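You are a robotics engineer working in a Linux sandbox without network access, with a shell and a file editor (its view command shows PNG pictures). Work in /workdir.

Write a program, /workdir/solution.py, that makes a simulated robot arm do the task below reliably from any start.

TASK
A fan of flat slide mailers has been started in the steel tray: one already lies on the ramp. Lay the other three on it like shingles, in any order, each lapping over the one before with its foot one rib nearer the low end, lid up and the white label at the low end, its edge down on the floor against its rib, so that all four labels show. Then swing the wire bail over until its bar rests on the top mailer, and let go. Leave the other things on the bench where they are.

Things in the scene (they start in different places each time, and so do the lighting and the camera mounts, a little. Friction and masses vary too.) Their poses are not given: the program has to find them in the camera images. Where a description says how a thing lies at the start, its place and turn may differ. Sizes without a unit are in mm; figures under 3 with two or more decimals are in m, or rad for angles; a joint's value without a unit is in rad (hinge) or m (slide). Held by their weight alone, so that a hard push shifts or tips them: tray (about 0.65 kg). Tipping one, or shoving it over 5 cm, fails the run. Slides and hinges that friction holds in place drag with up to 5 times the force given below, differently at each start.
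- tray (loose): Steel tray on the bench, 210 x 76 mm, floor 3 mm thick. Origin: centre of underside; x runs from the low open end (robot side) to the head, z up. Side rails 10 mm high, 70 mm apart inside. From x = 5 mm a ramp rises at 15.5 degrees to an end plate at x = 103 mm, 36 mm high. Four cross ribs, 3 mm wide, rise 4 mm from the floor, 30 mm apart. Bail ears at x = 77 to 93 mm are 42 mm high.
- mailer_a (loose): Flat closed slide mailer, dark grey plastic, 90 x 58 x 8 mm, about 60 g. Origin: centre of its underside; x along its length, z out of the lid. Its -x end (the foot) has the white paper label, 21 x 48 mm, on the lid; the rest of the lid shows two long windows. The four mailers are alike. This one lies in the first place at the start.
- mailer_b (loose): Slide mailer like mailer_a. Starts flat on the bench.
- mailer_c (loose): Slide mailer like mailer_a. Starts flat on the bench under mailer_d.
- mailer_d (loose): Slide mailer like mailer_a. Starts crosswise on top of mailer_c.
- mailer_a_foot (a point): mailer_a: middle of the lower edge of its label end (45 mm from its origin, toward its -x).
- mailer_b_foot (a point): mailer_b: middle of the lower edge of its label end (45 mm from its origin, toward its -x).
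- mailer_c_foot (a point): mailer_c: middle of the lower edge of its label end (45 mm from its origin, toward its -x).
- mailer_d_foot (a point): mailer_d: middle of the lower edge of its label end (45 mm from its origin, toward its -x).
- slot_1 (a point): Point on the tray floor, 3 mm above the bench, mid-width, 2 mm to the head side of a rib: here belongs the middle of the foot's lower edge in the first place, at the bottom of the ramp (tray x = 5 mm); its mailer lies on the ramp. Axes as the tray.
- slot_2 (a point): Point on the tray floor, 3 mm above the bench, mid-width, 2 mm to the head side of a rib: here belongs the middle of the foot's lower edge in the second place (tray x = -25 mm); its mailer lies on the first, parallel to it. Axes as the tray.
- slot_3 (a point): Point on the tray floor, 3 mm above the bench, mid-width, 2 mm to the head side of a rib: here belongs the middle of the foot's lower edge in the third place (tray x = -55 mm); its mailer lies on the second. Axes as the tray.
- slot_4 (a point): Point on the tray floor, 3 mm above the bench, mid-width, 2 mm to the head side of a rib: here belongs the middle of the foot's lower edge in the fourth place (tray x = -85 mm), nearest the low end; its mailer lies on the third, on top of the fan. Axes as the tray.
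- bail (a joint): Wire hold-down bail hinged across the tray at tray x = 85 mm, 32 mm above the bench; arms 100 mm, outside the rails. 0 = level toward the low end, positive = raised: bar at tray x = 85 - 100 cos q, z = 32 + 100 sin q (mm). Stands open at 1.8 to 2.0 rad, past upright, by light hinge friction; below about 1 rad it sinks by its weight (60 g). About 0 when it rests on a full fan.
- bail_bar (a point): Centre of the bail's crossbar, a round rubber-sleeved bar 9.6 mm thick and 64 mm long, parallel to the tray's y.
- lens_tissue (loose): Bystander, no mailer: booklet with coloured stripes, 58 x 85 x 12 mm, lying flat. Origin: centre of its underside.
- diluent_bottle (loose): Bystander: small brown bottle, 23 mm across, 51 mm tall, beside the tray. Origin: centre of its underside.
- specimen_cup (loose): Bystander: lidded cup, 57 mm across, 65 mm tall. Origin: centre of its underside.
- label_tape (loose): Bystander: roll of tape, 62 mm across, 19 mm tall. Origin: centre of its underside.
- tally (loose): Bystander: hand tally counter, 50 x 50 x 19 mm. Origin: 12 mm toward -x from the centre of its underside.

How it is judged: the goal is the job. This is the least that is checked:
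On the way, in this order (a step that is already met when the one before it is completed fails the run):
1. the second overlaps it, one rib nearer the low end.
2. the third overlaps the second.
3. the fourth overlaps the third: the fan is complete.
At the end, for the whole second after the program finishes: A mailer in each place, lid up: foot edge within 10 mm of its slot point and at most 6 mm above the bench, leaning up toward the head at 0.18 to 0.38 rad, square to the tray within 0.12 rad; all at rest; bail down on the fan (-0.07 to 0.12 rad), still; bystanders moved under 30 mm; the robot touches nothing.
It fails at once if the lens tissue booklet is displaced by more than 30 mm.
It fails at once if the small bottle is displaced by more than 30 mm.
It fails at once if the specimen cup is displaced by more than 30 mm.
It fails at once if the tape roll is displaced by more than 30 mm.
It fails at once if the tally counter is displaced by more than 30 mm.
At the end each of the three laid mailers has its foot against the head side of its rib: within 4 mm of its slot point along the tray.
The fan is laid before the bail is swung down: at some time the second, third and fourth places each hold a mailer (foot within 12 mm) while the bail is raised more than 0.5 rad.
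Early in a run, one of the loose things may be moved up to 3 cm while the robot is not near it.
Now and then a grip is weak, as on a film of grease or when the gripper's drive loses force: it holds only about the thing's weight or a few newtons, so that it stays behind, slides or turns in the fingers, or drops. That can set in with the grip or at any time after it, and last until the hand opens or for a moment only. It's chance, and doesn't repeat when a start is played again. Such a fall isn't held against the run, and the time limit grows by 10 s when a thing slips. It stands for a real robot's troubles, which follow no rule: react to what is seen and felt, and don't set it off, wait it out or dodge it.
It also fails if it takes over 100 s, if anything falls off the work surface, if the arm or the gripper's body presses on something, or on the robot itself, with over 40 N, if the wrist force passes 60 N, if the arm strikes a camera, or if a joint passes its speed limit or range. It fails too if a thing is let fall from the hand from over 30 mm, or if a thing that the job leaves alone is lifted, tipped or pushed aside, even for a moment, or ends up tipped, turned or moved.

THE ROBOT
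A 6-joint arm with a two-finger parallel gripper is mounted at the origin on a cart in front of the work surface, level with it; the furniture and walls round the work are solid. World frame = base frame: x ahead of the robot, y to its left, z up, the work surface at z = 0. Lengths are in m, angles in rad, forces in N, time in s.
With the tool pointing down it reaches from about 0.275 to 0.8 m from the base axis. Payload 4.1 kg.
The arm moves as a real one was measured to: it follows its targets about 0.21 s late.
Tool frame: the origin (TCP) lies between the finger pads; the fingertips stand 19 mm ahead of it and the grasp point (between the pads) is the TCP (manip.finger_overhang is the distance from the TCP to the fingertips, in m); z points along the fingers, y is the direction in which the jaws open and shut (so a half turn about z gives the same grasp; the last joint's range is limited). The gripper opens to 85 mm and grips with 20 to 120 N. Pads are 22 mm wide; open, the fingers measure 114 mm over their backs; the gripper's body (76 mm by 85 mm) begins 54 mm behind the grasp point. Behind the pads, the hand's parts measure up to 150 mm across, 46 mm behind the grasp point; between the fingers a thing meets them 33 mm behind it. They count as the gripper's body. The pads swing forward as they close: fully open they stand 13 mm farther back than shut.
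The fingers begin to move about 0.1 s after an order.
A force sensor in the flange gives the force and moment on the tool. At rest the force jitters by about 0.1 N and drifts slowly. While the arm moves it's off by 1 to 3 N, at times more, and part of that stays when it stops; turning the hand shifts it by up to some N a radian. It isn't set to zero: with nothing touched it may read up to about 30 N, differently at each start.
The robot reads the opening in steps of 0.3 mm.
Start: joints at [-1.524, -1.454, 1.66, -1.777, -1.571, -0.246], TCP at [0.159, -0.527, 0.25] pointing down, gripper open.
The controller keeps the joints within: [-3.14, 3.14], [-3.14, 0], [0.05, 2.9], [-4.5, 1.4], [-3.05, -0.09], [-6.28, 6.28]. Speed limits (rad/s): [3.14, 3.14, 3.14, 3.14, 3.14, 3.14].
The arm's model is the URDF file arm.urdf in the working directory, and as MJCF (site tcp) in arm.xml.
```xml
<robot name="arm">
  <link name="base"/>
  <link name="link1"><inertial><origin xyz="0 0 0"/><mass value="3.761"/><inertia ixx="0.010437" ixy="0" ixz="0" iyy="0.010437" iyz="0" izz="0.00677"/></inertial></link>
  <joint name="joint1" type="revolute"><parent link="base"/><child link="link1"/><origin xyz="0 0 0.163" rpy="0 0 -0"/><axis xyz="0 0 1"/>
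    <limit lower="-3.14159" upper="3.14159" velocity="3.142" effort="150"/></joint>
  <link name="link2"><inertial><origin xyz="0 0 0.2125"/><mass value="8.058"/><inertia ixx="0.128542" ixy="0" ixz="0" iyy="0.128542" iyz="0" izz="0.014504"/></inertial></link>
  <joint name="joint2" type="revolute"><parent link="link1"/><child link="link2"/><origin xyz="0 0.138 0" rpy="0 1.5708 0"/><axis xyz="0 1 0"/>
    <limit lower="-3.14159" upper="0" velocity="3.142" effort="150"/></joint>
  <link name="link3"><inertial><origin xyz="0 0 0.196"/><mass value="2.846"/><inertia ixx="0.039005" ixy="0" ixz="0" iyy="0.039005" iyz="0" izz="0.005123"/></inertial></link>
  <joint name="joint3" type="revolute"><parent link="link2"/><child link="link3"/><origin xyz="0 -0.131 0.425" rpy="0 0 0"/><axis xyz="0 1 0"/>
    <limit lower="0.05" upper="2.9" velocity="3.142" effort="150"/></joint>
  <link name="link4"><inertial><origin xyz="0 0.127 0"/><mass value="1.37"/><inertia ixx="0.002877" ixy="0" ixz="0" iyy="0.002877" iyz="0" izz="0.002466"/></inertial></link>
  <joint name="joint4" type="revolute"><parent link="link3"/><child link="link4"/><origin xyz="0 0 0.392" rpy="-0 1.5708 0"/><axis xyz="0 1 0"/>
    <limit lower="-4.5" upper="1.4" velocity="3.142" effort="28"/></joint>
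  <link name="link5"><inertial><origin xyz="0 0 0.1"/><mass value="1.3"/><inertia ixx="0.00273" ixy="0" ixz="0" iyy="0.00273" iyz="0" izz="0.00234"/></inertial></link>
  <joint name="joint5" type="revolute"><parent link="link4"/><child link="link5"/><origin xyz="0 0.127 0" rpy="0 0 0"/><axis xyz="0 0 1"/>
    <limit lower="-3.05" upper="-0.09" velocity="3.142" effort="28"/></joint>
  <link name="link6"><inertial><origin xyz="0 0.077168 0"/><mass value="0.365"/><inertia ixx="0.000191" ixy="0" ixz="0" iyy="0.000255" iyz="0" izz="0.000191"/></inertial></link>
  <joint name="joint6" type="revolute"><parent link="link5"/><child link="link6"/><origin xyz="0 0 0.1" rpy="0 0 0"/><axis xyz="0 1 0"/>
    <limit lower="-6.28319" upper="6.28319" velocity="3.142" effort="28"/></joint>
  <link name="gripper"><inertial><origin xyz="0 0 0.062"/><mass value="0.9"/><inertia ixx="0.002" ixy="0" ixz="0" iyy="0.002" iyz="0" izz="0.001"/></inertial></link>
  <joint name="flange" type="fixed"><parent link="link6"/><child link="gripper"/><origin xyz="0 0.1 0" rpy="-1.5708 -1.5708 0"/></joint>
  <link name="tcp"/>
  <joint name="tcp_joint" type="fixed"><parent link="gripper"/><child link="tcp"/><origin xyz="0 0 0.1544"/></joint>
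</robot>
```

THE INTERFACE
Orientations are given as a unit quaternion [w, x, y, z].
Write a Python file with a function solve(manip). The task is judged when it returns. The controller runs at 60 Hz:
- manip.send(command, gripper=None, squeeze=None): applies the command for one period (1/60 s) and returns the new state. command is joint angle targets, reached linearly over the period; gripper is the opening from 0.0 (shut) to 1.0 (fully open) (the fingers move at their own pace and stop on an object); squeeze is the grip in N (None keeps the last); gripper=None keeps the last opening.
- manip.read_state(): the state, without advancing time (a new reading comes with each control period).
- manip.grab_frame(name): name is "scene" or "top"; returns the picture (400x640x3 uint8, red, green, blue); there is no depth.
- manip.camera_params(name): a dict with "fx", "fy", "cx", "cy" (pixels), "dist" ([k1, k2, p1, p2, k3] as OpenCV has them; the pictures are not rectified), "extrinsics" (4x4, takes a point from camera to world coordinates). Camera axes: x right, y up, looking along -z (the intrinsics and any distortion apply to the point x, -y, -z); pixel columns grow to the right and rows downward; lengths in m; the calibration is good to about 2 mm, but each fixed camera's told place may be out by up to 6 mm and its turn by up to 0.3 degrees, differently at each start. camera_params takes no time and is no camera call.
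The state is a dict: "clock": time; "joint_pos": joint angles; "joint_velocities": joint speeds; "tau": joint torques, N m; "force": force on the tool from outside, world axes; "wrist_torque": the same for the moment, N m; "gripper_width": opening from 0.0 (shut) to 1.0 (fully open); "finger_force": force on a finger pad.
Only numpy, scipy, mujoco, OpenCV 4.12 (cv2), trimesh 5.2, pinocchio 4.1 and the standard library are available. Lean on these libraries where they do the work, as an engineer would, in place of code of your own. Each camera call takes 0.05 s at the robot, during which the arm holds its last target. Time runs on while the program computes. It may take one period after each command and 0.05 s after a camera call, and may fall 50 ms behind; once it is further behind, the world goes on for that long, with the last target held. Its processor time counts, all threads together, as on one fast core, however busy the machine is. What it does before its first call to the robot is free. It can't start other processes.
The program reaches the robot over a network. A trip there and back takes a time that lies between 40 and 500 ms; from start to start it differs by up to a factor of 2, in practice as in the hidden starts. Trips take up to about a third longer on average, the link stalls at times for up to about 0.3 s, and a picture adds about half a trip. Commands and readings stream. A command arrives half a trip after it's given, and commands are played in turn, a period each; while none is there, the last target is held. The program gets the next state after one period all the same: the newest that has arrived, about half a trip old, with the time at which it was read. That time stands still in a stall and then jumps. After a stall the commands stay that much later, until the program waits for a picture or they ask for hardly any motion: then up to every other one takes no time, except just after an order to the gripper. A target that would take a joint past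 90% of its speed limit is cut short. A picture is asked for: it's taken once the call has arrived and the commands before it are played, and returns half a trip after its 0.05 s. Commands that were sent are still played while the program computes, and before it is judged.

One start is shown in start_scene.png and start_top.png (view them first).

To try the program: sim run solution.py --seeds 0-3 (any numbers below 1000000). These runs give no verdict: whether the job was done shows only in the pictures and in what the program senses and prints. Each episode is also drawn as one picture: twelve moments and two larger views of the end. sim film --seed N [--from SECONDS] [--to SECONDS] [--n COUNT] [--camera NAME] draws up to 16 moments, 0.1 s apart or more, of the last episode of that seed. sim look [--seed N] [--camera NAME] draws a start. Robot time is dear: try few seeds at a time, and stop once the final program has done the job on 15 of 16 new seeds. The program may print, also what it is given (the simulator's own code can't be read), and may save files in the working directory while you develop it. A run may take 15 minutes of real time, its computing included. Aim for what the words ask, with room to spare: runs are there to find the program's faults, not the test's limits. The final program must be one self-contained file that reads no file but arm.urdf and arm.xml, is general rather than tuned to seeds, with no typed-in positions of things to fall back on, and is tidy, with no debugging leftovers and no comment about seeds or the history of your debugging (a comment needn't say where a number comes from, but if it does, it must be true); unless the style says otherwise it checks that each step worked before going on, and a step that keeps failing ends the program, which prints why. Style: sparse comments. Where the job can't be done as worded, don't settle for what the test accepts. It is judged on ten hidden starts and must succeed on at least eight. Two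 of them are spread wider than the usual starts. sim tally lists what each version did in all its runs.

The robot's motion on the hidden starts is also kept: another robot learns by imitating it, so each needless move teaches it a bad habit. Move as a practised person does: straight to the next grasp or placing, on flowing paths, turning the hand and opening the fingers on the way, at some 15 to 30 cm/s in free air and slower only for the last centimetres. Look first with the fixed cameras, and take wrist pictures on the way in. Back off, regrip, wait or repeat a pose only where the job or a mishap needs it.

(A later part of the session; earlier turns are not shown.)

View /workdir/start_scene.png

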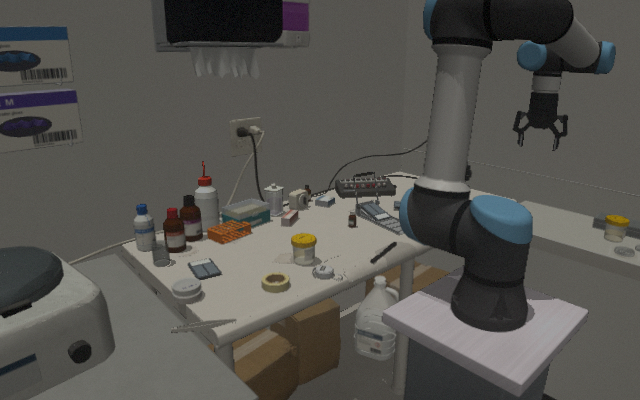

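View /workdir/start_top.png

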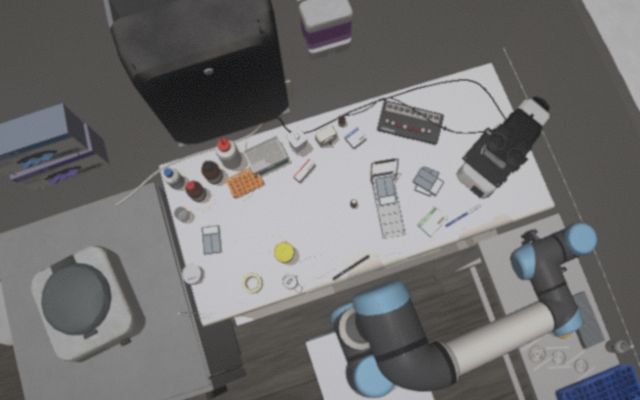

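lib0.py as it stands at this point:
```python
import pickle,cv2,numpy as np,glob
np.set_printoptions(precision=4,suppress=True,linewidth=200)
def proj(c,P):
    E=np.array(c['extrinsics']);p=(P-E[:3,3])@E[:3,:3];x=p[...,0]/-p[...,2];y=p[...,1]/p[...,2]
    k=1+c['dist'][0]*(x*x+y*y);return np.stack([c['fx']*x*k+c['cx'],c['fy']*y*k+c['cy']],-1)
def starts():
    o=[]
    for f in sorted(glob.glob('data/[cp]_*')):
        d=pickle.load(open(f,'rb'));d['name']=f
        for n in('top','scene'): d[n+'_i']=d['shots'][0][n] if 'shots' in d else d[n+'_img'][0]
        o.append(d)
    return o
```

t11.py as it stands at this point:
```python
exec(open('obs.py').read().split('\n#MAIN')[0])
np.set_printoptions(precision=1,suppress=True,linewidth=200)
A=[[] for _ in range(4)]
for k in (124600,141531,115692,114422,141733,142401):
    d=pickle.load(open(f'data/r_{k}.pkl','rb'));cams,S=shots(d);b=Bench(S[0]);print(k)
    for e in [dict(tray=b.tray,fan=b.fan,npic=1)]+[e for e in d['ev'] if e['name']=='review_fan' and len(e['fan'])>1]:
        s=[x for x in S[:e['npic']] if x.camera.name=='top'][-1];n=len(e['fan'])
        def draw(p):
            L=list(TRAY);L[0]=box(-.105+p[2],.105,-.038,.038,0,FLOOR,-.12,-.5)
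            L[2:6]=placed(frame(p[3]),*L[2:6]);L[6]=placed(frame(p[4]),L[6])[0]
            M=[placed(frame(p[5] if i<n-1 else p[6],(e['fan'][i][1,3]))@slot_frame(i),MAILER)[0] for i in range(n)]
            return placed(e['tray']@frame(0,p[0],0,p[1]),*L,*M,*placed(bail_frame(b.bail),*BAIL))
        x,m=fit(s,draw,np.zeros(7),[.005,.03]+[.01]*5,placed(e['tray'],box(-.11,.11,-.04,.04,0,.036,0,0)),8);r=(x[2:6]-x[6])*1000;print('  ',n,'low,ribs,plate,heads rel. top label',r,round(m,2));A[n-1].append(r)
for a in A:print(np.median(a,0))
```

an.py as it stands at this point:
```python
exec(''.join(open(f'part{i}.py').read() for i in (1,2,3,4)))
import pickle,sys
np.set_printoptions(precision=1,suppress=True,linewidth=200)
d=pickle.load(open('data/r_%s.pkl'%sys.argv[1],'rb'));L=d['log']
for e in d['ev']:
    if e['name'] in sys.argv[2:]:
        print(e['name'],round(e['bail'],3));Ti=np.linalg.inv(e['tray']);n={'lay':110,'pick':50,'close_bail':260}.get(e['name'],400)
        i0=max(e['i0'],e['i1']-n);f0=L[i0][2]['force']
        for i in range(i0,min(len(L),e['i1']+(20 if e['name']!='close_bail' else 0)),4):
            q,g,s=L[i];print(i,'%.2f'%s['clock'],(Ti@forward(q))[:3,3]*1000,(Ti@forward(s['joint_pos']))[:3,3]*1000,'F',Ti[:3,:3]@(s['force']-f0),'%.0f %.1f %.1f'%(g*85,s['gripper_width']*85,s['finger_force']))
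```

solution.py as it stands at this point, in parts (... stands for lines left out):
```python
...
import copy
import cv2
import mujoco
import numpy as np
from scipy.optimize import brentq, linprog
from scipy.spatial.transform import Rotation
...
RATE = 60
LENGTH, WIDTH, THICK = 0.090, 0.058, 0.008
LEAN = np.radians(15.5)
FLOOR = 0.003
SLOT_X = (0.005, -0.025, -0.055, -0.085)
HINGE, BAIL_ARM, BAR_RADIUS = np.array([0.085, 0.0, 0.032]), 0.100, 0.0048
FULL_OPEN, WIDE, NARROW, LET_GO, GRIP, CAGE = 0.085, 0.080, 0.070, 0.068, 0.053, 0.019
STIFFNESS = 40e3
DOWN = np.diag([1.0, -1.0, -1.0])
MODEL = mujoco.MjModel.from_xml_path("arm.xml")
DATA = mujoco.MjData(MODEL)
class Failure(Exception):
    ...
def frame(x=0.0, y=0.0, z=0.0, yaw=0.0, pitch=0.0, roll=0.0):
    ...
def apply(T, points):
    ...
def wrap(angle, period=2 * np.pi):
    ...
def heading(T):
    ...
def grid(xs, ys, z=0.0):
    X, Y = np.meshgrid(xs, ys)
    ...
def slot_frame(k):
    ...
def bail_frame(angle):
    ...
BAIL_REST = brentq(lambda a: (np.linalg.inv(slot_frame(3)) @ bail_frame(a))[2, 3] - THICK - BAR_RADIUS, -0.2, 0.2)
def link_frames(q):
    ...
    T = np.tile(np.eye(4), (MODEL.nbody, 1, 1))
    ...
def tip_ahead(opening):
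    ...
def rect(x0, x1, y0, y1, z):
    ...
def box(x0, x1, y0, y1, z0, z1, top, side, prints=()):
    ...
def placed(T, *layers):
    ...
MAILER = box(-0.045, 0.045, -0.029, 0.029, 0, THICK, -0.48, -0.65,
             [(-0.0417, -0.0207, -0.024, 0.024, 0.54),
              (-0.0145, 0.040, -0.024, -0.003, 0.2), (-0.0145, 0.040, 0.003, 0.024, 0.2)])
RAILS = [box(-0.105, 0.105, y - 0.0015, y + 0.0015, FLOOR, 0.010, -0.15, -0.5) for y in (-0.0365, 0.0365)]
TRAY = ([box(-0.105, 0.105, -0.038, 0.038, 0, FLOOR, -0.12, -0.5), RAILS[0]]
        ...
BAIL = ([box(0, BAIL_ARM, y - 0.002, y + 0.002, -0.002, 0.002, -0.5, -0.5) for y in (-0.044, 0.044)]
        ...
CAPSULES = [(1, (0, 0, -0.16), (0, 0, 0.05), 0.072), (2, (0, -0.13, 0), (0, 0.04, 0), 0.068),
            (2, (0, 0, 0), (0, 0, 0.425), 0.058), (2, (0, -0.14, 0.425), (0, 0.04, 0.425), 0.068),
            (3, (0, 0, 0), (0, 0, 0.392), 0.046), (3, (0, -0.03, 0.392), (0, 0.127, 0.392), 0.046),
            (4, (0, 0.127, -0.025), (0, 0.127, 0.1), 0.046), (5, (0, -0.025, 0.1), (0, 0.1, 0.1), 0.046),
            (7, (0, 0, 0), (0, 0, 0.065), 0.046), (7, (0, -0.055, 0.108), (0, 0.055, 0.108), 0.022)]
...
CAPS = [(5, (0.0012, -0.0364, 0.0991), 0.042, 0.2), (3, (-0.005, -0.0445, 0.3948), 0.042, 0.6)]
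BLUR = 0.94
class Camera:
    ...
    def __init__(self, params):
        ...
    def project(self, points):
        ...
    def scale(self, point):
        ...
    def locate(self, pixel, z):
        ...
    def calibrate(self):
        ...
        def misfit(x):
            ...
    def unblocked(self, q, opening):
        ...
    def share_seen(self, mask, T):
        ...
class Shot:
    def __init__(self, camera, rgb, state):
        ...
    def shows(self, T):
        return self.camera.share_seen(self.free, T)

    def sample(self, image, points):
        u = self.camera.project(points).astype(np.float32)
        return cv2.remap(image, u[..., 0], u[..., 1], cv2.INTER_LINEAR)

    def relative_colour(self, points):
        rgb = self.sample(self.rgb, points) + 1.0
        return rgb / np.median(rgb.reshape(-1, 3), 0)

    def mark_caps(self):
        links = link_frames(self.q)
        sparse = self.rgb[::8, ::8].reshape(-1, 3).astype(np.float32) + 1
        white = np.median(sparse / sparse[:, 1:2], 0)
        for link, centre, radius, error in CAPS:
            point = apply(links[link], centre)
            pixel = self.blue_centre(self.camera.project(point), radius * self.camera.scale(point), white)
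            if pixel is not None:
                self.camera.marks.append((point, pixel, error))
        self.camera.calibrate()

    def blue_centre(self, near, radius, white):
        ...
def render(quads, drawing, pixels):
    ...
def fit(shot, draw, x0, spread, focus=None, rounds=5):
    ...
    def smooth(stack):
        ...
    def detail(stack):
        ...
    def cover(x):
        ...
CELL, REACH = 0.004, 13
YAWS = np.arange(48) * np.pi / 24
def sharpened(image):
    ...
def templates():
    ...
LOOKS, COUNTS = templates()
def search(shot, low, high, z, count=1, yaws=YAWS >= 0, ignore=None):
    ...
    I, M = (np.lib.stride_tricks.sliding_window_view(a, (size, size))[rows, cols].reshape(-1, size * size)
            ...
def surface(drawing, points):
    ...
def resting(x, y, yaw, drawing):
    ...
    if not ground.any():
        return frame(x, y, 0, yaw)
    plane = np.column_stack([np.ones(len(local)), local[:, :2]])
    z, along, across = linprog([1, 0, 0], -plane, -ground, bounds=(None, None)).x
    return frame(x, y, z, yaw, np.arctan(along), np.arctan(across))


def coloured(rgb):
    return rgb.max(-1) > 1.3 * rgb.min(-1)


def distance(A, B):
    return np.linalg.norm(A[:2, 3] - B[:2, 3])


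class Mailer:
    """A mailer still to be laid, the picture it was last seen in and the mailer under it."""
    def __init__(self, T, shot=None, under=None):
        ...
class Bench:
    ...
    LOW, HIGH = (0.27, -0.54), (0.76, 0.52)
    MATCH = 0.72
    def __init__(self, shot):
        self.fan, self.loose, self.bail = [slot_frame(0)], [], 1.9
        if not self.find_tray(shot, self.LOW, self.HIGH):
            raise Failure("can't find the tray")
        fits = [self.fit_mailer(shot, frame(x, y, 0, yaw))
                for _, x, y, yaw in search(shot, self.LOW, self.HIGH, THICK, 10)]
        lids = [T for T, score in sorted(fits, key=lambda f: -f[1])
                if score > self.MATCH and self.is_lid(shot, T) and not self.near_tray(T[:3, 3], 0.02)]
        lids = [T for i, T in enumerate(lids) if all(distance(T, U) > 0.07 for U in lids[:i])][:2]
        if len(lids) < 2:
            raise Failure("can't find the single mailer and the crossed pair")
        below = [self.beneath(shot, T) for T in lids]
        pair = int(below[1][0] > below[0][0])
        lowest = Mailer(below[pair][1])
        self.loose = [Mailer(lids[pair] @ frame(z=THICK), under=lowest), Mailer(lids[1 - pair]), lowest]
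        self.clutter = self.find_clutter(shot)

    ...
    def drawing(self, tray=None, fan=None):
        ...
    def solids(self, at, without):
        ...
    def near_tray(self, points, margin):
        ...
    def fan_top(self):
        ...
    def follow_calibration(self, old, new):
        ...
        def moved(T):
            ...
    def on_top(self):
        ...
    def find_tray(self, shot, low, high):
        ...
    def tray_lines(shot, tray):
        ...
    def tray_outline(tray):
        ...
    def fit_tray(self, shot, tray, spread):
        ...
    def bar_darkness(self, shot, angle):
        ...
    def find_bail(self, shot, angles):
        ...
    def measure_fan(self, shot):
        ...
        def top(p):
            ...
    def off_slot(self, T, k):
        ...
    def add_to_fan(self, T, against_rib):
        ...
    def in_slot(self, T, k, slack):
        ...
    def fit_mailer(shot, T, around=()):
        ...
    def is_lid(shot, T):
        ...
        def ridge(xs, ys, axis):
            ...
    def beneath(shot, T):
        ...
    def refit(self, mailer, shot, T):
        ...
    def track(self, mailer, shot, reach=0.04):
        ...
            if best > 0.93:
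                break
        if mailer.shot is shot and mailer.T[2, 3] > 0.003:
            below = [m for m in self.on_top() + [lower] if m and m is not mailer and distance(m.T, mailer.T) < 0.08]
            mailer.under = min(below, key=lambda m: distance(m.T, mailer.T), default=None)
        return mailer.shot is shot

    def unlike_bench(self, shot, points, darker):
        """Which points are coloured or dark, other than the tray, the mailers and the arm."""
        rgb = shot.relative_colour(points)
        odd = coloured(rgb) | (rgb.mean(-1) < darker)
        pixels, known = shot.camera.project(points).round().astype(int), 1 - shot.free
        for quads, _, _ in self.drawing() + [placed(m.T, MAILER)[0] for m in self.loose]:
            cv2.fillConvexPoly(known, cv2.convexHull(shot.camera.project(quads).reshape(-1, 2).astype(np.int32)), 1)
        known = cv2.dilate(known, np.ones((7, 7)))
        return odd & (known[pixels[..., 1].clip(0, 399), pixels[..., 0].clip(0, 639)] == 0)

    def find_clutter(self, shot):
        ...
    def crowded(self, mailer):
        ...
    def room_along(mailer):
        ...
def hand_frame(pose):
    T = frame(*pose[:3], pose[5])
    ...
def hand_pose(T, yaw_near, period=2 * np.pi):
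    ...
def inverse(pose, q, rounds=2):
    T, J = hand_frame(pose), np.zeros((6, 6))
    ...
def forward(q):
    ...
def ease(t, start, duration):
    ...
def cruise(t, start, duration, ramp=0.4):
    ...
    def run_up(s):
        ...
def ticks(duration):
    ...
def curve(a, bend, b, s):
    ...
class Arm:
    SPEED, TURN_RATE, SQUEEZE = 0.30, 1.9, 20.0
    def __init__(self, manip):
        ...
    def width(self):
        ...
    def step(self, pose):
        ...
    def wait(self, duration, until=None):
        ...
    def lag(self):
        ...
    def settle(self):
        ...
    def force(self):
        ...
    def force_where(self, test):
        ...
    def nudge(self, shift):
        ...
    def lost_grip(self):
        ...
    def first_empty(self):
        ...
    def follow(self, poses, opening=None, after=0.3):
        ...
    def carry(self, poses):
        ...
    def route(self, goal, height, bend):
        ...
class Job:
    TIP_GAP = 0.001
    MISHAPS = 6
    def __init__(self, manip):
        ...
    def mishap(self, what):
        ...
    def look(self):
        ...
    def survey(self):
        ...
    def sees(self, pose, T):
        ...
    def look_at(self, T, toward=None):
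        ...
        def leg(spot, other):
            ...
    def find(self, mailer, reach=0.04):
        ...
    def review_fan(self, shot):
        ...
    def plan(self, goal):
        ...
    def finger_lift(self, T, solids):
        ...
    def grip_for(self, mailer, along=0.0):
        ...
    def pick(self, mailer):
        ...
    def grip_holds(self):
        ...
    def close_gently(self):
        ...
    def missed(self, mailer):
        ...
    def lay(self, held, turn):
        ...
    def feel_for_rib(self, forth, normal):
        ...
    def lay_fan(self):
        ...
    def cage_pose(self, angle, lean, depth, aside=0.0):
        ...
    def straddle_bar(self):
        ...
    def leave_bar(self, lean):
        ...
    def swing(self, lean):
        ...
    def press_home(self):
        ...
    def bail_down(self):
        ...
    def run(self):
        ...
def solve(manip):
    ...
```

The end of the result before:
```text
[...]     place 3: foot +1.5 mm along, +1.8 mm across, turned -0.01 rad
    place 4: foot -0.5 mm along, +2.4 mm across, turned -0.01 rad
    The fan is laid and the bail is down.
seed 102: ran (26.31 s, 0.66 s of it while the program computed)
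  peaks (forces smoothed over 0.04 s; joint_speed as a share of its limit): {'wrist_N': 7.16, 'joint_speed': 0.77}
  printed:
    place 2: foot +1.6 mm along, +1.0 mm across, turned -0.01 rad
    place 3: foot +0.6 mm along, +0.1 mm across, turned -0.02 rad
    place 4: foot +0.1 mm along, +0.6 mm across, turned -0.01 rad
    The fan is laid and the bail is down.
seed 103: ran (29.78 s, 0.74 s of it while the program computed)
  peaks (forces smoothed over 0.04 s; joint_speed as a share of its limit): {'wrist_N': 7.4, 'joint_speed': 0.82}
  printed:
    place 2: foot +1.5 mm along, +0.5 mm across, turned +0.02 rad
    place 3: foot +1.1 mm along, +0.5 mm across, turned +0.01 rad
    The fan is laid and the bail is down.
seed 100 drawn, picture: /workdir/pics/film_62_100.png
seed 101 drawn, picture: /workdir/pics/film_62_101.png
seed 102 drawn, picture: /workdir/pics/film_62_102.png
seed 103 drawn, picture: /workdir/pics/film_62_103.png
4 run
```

```bash
cd /workdir && cat > ends.py <<'E'
import cv2,glob,os,sys,numpy as np
cols=[]
for s in sys.argv[1:]:
    im=cv2.imread(max(glob.glob(f'pics/film_*_{s}.png'),key=os.path.getmtime))
    a=cv2.resize(im[675+130:675+310,240:420],None,fx=2.6,fy=2.6,interpolation=cv2.INTER_CUBIC)
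    b=cv2.resize(im[675+180:675+300,600+250:600+370],(468,468),interpolation=cv2.INTER_CUBIC)
    cv2.putText(a,s,(5,20),0,.7,(0,0,255),2);cols.append(np.vstack([a,b]))
cv2.imwrite('m.png',np.hstack(cols))
E
python3 ends.py 100 101 102 103
```

View /workdir/m.png

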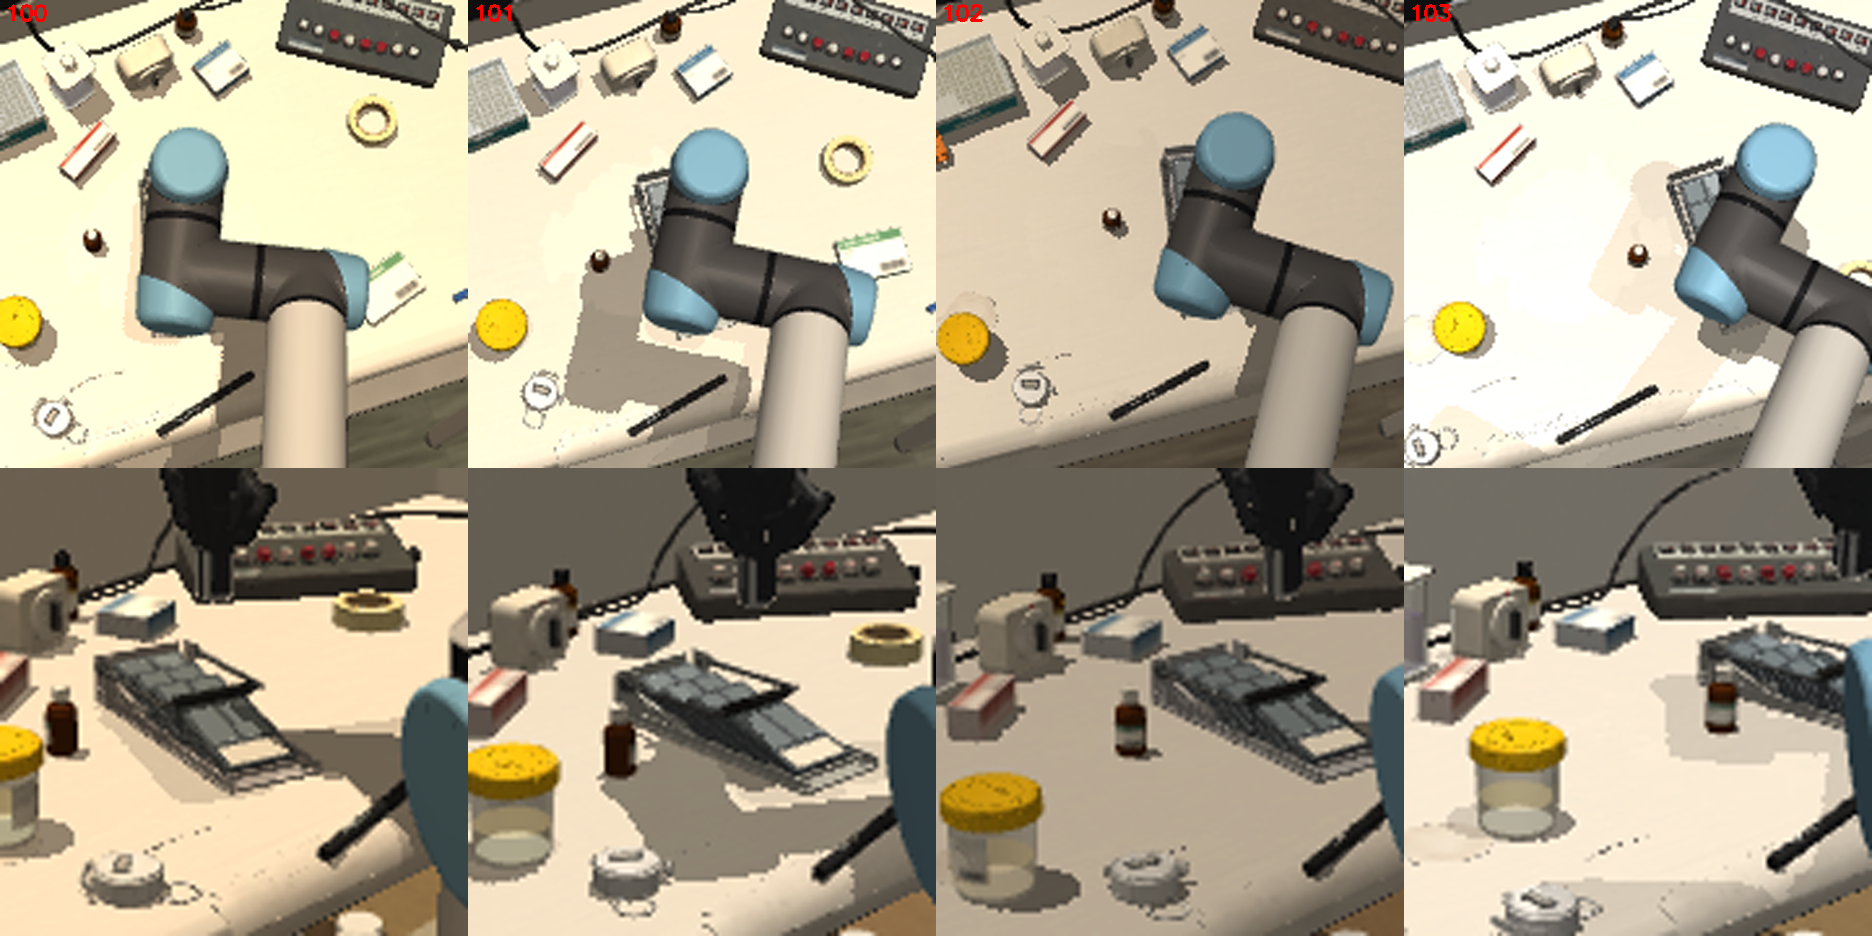

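```bash
cd /workdir && sim film --seed 103 --from 23.2 --to 26.2 --n 4 --camera top; python3 - <<'E'
import cv2,glob,os,numpy as np
f=max(glob.glob('pics/part_*_103.png'),key=os.path.getmtime);im=cv2.imread(f)
t=[im[r*450+140:r*450+290,c*600+290:c*600+440] for r in(0,1) for c in (0,1)]
cv2.imwrite('m2.png',cv2.resize(np.hstack(t),None,fx=3,fy=3,interpolation=cv2.INTER_CUBIC))
E
sim run solution.py --seeds 104-107; python3 ends.py 104 105 106 107
```

View /workdir/m2.png

View /workdir/m.png

```text
picture: /workdir/pics/part_12_103.png
seed 104: ran (28.89 s, 0.64 s of it while the program computed)
  peaks (forces smoothed over 0.04 s; joint_speed as a share of its limit): {'wrist_N': 7.7, 'joint_speed': 0.76}
  printed:
    place 2: foot +1.3 mm along, +1.4 mm across, turned -0.01 rad
    place 3: foot +1.1 mm along, +1.4 mm across, turned -0.01 rad
    place 4: foot -1.8 mm along, -0.1 mm across, turned +0.02 rad
    The fan is laid and the bail is down.
seed 105: ran (29.85 s, 0.57 s of it while the program computed)
  peaks (forces smoothed over 0.04 s; joint_speed as a share of its limit): {'wrist_N': 33.06, 'joint_speed': 0.76}
  printed:
    place 2: foot +1.8 mm along, +2.2 mm across, turned +0.01 rad
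    place 3: foot +1.2 mm along, -0.2 mm across, turned +0.00 rad
    place 4: foot -0.1 mm along, +1.0 mm across, turned +0.03 rad
    The fan is laid and the bail is down.
seed 106: stopped at 11.06 s: the force at the wrist passed 60 N (11.06 s, 0.64 s of it while the program computed)
  peaks (forces smoothed over 0.04 s; joint_speed as a share of its limit): {'wrist_N': 74.23, 'joint_speed': 0.62}
seed 107: ran (29.63 s, 0.74 s of it while the program computed)
  peaks (forces smoothed over 0.04 s; joint_speed as a share of its limit): {'wrist_N': 6.71, 'joint_speed': 0.66}
  printed:
    place 2: foot +1.5 mm along, -0.4 mm across, turned +0.01 rad
    place 3: foot +0.8 mm along, +0.5 mm across, turned +0.00 rad
    The fan is laid and the bail is down.
seed 104 drawn, picture: /workdir/pics/film_66_104.png
seed 105 drawn, picture: /workdir/pics/film_66_105.png
seed 106 drawn, picture: /workdir/pics/film_66_106.png
seed 107 drawn, picture: /workdir/pics/film_66_107.png
4 run
```

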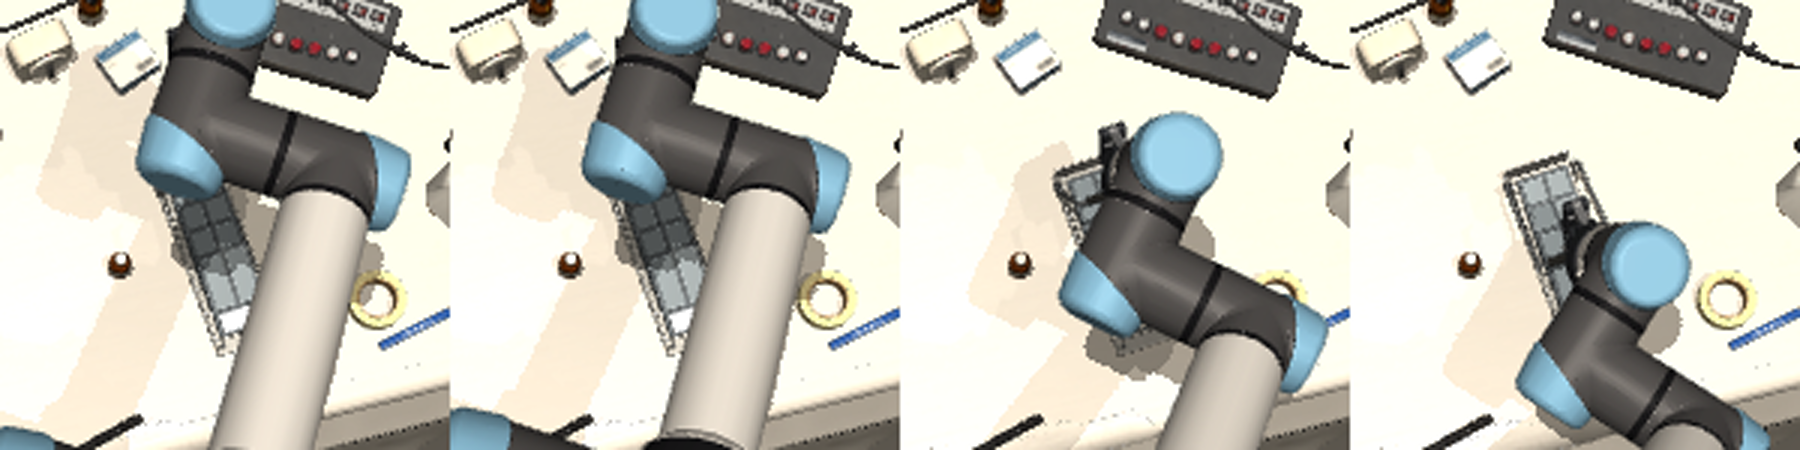

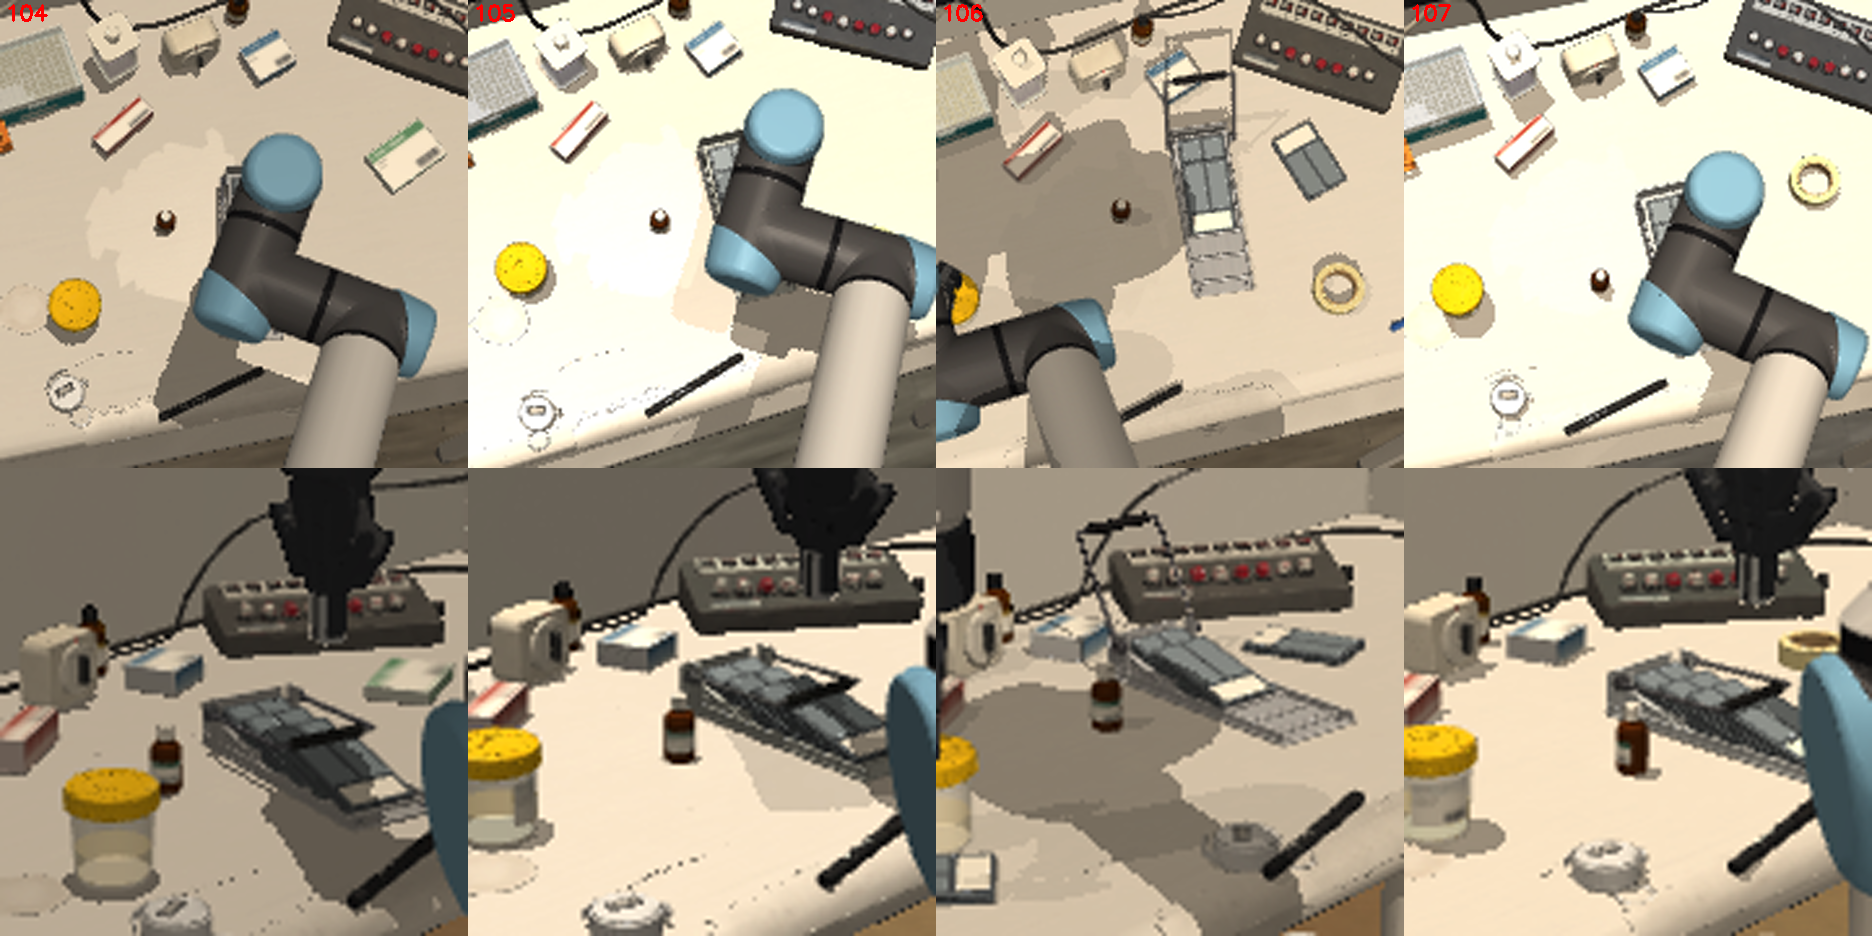

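```bash
cd /workdir && sim film --seed 106 --from 0 --to 11.05 --n 4 --camera top; cp $(ls -t pics/part_*_106.png|head -1) m2.png; sim film --seed 106 --from 10.5 --to 11.05 --n 4 --camera scene; python3 - <<'E'
import cv2,glob,os,numpy as np
im=cv2.imread('m2.png');t=[im[r*450+180:r*450+340,c*600+130:c*600+290] for r in(0,1) for c in (0,1)]
f=max(glob.glob('pics/part_*_106.png'),key=os.path.getmtime);im=cv2.imread(f)
u=[im[r*450+180:r*450+340,c*600+150:c*600+310] for r in(0,1) for c in (0,1)]
cv2.imwrite('m.png',cv2.resize(np.vstack([np.hstack(t),np.hstack(u)]),None,fx=3,fy=3,interpolation=cv2.INTER_CUBIC))
E
cat part[1-4].py wrap.py > dev.py; sim run dev.py --seeds 105
```

View /workdir/m.png

```text
picture: /workdir/pics/part_13_106.png
picture: /workdir/pics/part_14_106.png
seed 105: ran (28.76 s, 0.75 s of it while the program computed)
  peaks (forces smoothed over 0.04 s; joint_speed as a share of its limit): {'wrist_N': 6.67, 'joint_speed': 0.78}
  printed:
      [find 0.1-2.7]
      [pick 2.7-4.8]
      [lay 4.8-7.6]
    place 2: foot +1.8 mm along, +2.3 mm across, turned +0.00 rad
      [pick 7.6-10.7]
      [lay 10.7-14.4]
    place 3: foot +2.1 mm along, +1.3 mm across, turned +0.00 rad
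      [pick 14.4-16.9]
      [lay 16.9-19.9]
    place 4: foot +0.0 mm along, +0.3 mm across, turned +0.03 rad
      [swing 22.0-24.3]
      [press_home 24.3-26.6]
    The fan is laid and the bail is down.
    log 127301
seed 105 drawn, picture: /workdir/pics/film_67_105.png
1 run
```

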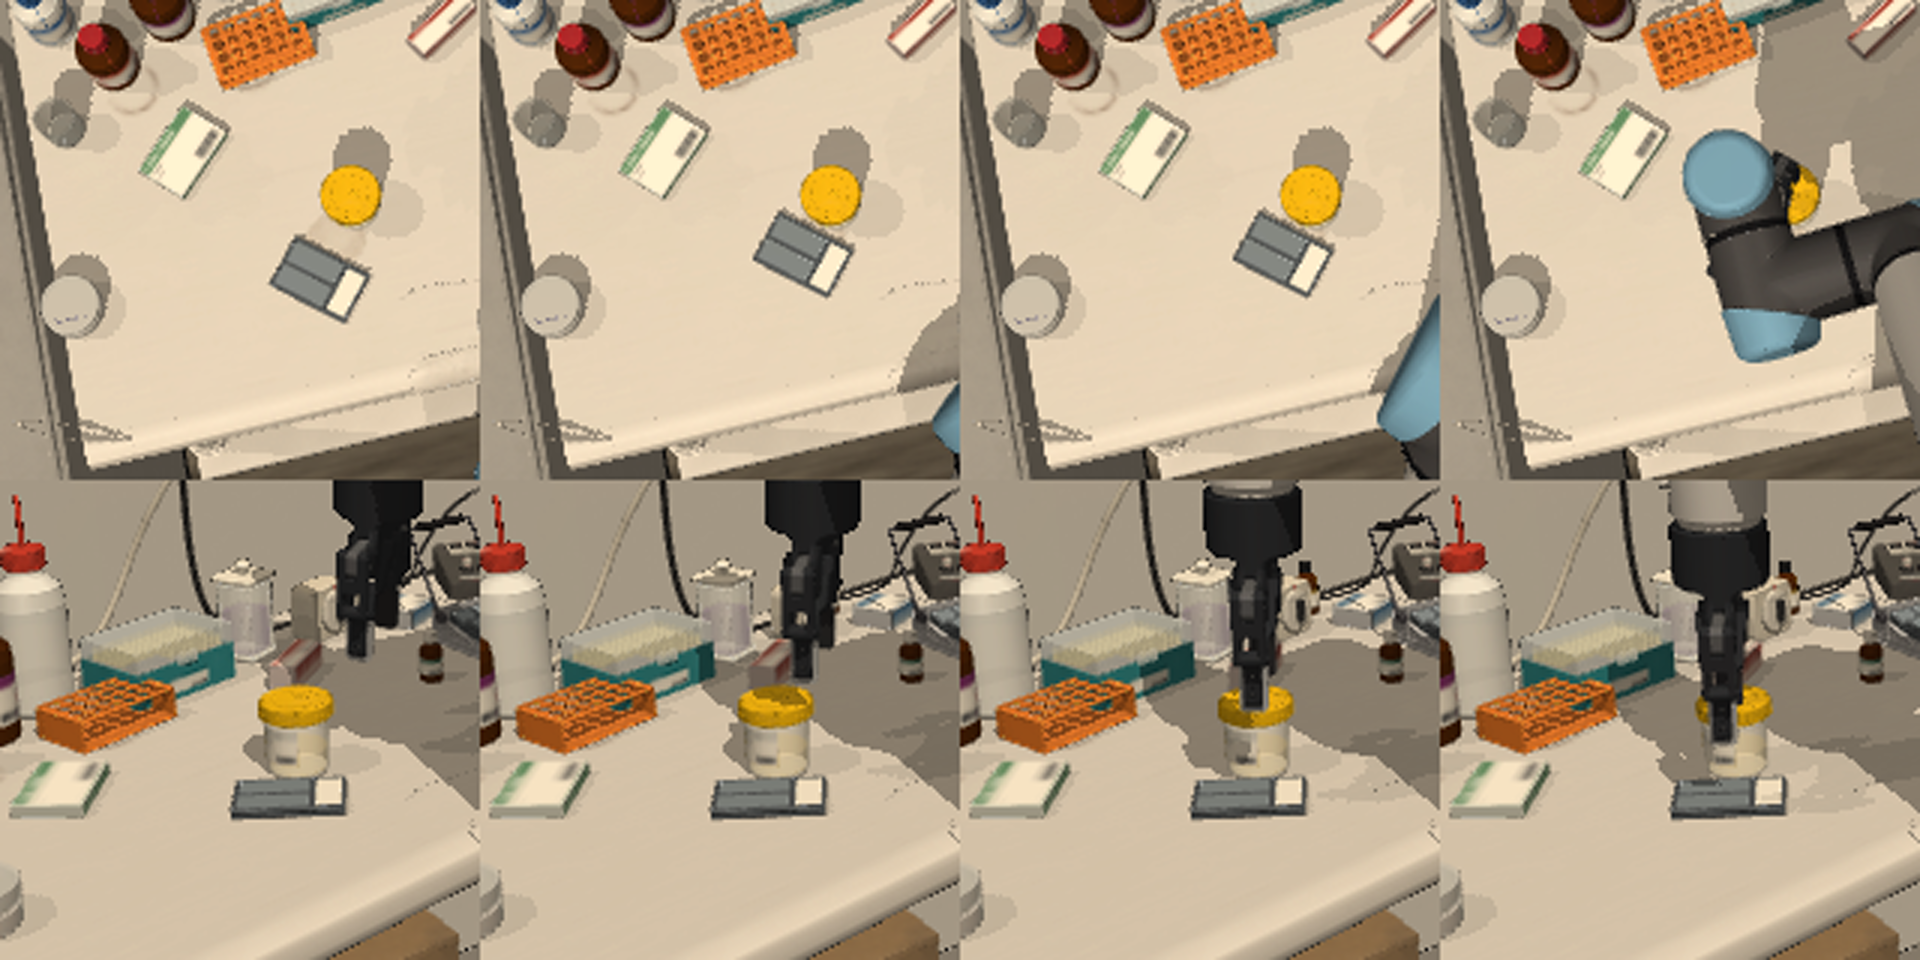

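```bash
cd /workdir && cp solution.py v_before_room.py && python3 - <<'E'
p=open('part2.py').read()
p=p[:p.index('    def unlike_bench')]+'''    # -- bystanders

    def map_clutter(self, shot):
        """Mark the pixels of whatever else stands on the bench. The coloured things may be tall."""
        points = grid(np.arange(0.33, 0.72, 0.005), np.arange(-0.42, 0.42, 0.005), 0.04)
        rgb = (shot.rgb + 1.0) / np.median(shot.sample(shot.rgb, points).reshape(-1, 3) + 1.0, 0)
        coloured, light = rgb.max(-1) > 1.3 * rgb.min(-1), np.log(shot.grey + 5)
        edges = abs(cv2.GaussianBlur(light, (0, 0), 0.6) - cv2.GaussianBlur(light, (0, 0), 2)) > 0.035
        known = 1 - shot.free
        for quads, _, _ in self.drawing() + [placed(m.T, MAILER)[0] for m in self.loose]:
            cv2.fillConvexPoly(known, cv2.convexHull(shot.camera.project(quads).reshape(-1, 2).astype(np.int32)), 1)
        other = 1 - cv2.dilate(known, np.ones((9, 9)))
        self.first_shot, self.tall, self.low = shot, coloured * shot.free, (coloured | edges) * other
        self.clutter = points[shot.sample((coloured | (rgb.mean(-1) < 0.6)) * other, points) > 0][:, :2]

    def count(self, marks, T, z, half_length, half_width):
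        """How many marked points lie at height z in a rectangle round T."""
        points = apply(T, grid(*(np.linspace(-h, h, round(h / 0.002) + 1) for h in (half_length, half_width))))
        points[..., 2] = z
        return self.first_shot.sample(marks, points).sum()

    def hand_fits(self, T, along, opening):
        """Whether the fingertips, the knuckles above them and the rising mailer all pass the bystanders."""
        at, side = T @ frame(along), opening / 2
        return (self.count(self.low, at, 0.012, 0.012, side + 0.012) < 9
                and self.count(self.tall, at, 0.02, 0.014, side + 0.022) < 4
                and self.count(self.tall, at, 0.063, 0.017, side + 0.038) < 4
                and self.count(self.tall, T, 0.063, LENGTH / 2 + 0.003, WIDTH / 2 + 0.003) < 4)

    def room_for_grip(self, T):
        """Where along a mailer to take it and how wide to open, or None if it is boxed in."""
        if self.hand_fits(T, 0.0, WIDE + 0.02) and not self.near_tray(T[:3, 3], 0.09):
            return 0.0, WIDE
        return next(((along, NARROW) for along in (0.0, -0.008, 0.018, 0.036) if self.hand_fits(T, along, NARROW)), None)

    def way_out(self, mailer):
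        """The shortest slide over free bench that leaves room to take a mailer."""
        def covers(T):
            return self.count(self.low, T, 0.012, LENGTH / 2 + 0.002, WIDTH / 2 + 0.002)

        others = [m.T for m in self.loose if m not in (mailer, mailer.under)]
        for length in np.arange(0.02, 0.081, 0.01):
            for angle in heading(mailer.T) + np.arange(8) * np.pi / 4:
                way = np.array([np.cos(angle), np.sin(angle), 0])
                half, short, end = (frame(*d * way) @ mailer.T for d in (length / 2, length - 0.008, length))
                if (self.hand_fits(short, 0.0, NARROW) and self.hand_fits(end, 0.0, NARROW)
                        and max(covers(half), covers(end)) < covers(mailer.T) + 9
                        and not self.near_tray(apply(end, MAILER[0][0]), 0.005).any()
                        and all(distance(end, T) > 0.108 for T in others)):
                    return length * way
        raise Failure("a mailer is boxed in by things that must stay where they are")


'''
p=p.replace("        self.clutter = self.find_clutter(shot)\n","        self.map_clutter(shot)\n")
p=p.replace('''def coloured(rgb):
    return rgb.max(-1) > 1.3 * rgb.min(-1)


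''','')
open('part2.py','w').write(p)
p=open('part1.py').read()
p=p[:p.index('    def relative_colour')]+p[p.index('    def mark_caps'):]
open('part1.py','w').write(p)
E
cat > t11.py <<'E'
import pickle,glob,os,numpy as np
exec(''.join(open(f'part{i}.py').read() for i in (1,2,3,4)))
from lib0 import starts
Q0=np.array([-1.524096, -1.4535  ,  1.66, -1.777296, -1.5708  , -0.246096])
D=[(d['top'],d['top_i']) for d in starts()]+[(d['top'],d['pics'][0][1]) for d in [pickle.load(open('data/r_127301.pkl','rb'))]]
ims=[]
for i,(P,im) in enumerate(D):
    s=Shot(Camera(P),im,dict(joint_pos=Q0,gripper_width=1));s.mark_caps();b=Bench(s)
    o=[]
    for m in b.loose:
        r=b.room_for_grip(m.T);o.append((r,int(b.count(b.low,m.T,.012,.012,.047))) if r!=(0,WIDE) else '')
        if r is None:o.append(b.way_out(m).round(3))
    st=[]
    for a in np.arange(12)*np.pi/6:
        r=b.room_for_grip(frame(.025*np.cos(a),.025*np.sin(a))@b.loose[1].T);st.append('X' if r is None else '.' if r[0]==0 else 'o')
    print(i,o,''.join(st))
    v=im.copy();v[b.low>0]=(255,0,0);v[b.tall>0]=(0,0,255);ims.append(cv2.resize(v[150:345,150:500],None,fx=1.8,fy=1.8,interpolation=cv2.INTER_NEAREST))
cv2.imwrite('m.png',np.vstack([np.hstack(ims[i:i+3]) for i in range(0,12,3)])[...,::-1])
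E
OMP_NUM_THREADS=1 python3 t11.py
```

View /workdir/m.png

```text
0 ['', '', ''] ............
1 ['', '', ''] ..........X.
2 ['', '', ''] ............
3 ['', ((0.0, 0.07), 0), ((0.0, 0.07), 0)] XX.......XXX
4 [((0.0, 0.07), 0), '', ((0.0, 0.07), 0)] ............
5 ['', '', ''] ............
6 ['', ((0.0, 0.07), 0), ''] ............
7 ['', '', ''] ............
8 ['', '', ''] ............
9 ['', '', ''] ........XX..
10 ['', '', ''] ............
11 ['', ((0.0, 0.07), 3), ((0.0, 0.07), 1)] ....oXXo....
12 ['', '', ''] ............
13 [((0.0, 0.07), 0), '', ((0.0, 0.07), 0)] .....XXXX...
14 ['', '', ''] ............
15 ['', (None, 3), array([0.018, 0.008, 0.   ]), ''] ...ooXXXXXX.
16 ['', ((0.0, 0.07), 0), ''] ....XXXXX...
17 ['', (None, 0), array([ 0.019, -0.005,  0.   ]), ''] ......XXXXX.
18 ['', '', ''] oo.........X
19 ['', '', ''] ............
20 ['', '', ''] ............
```

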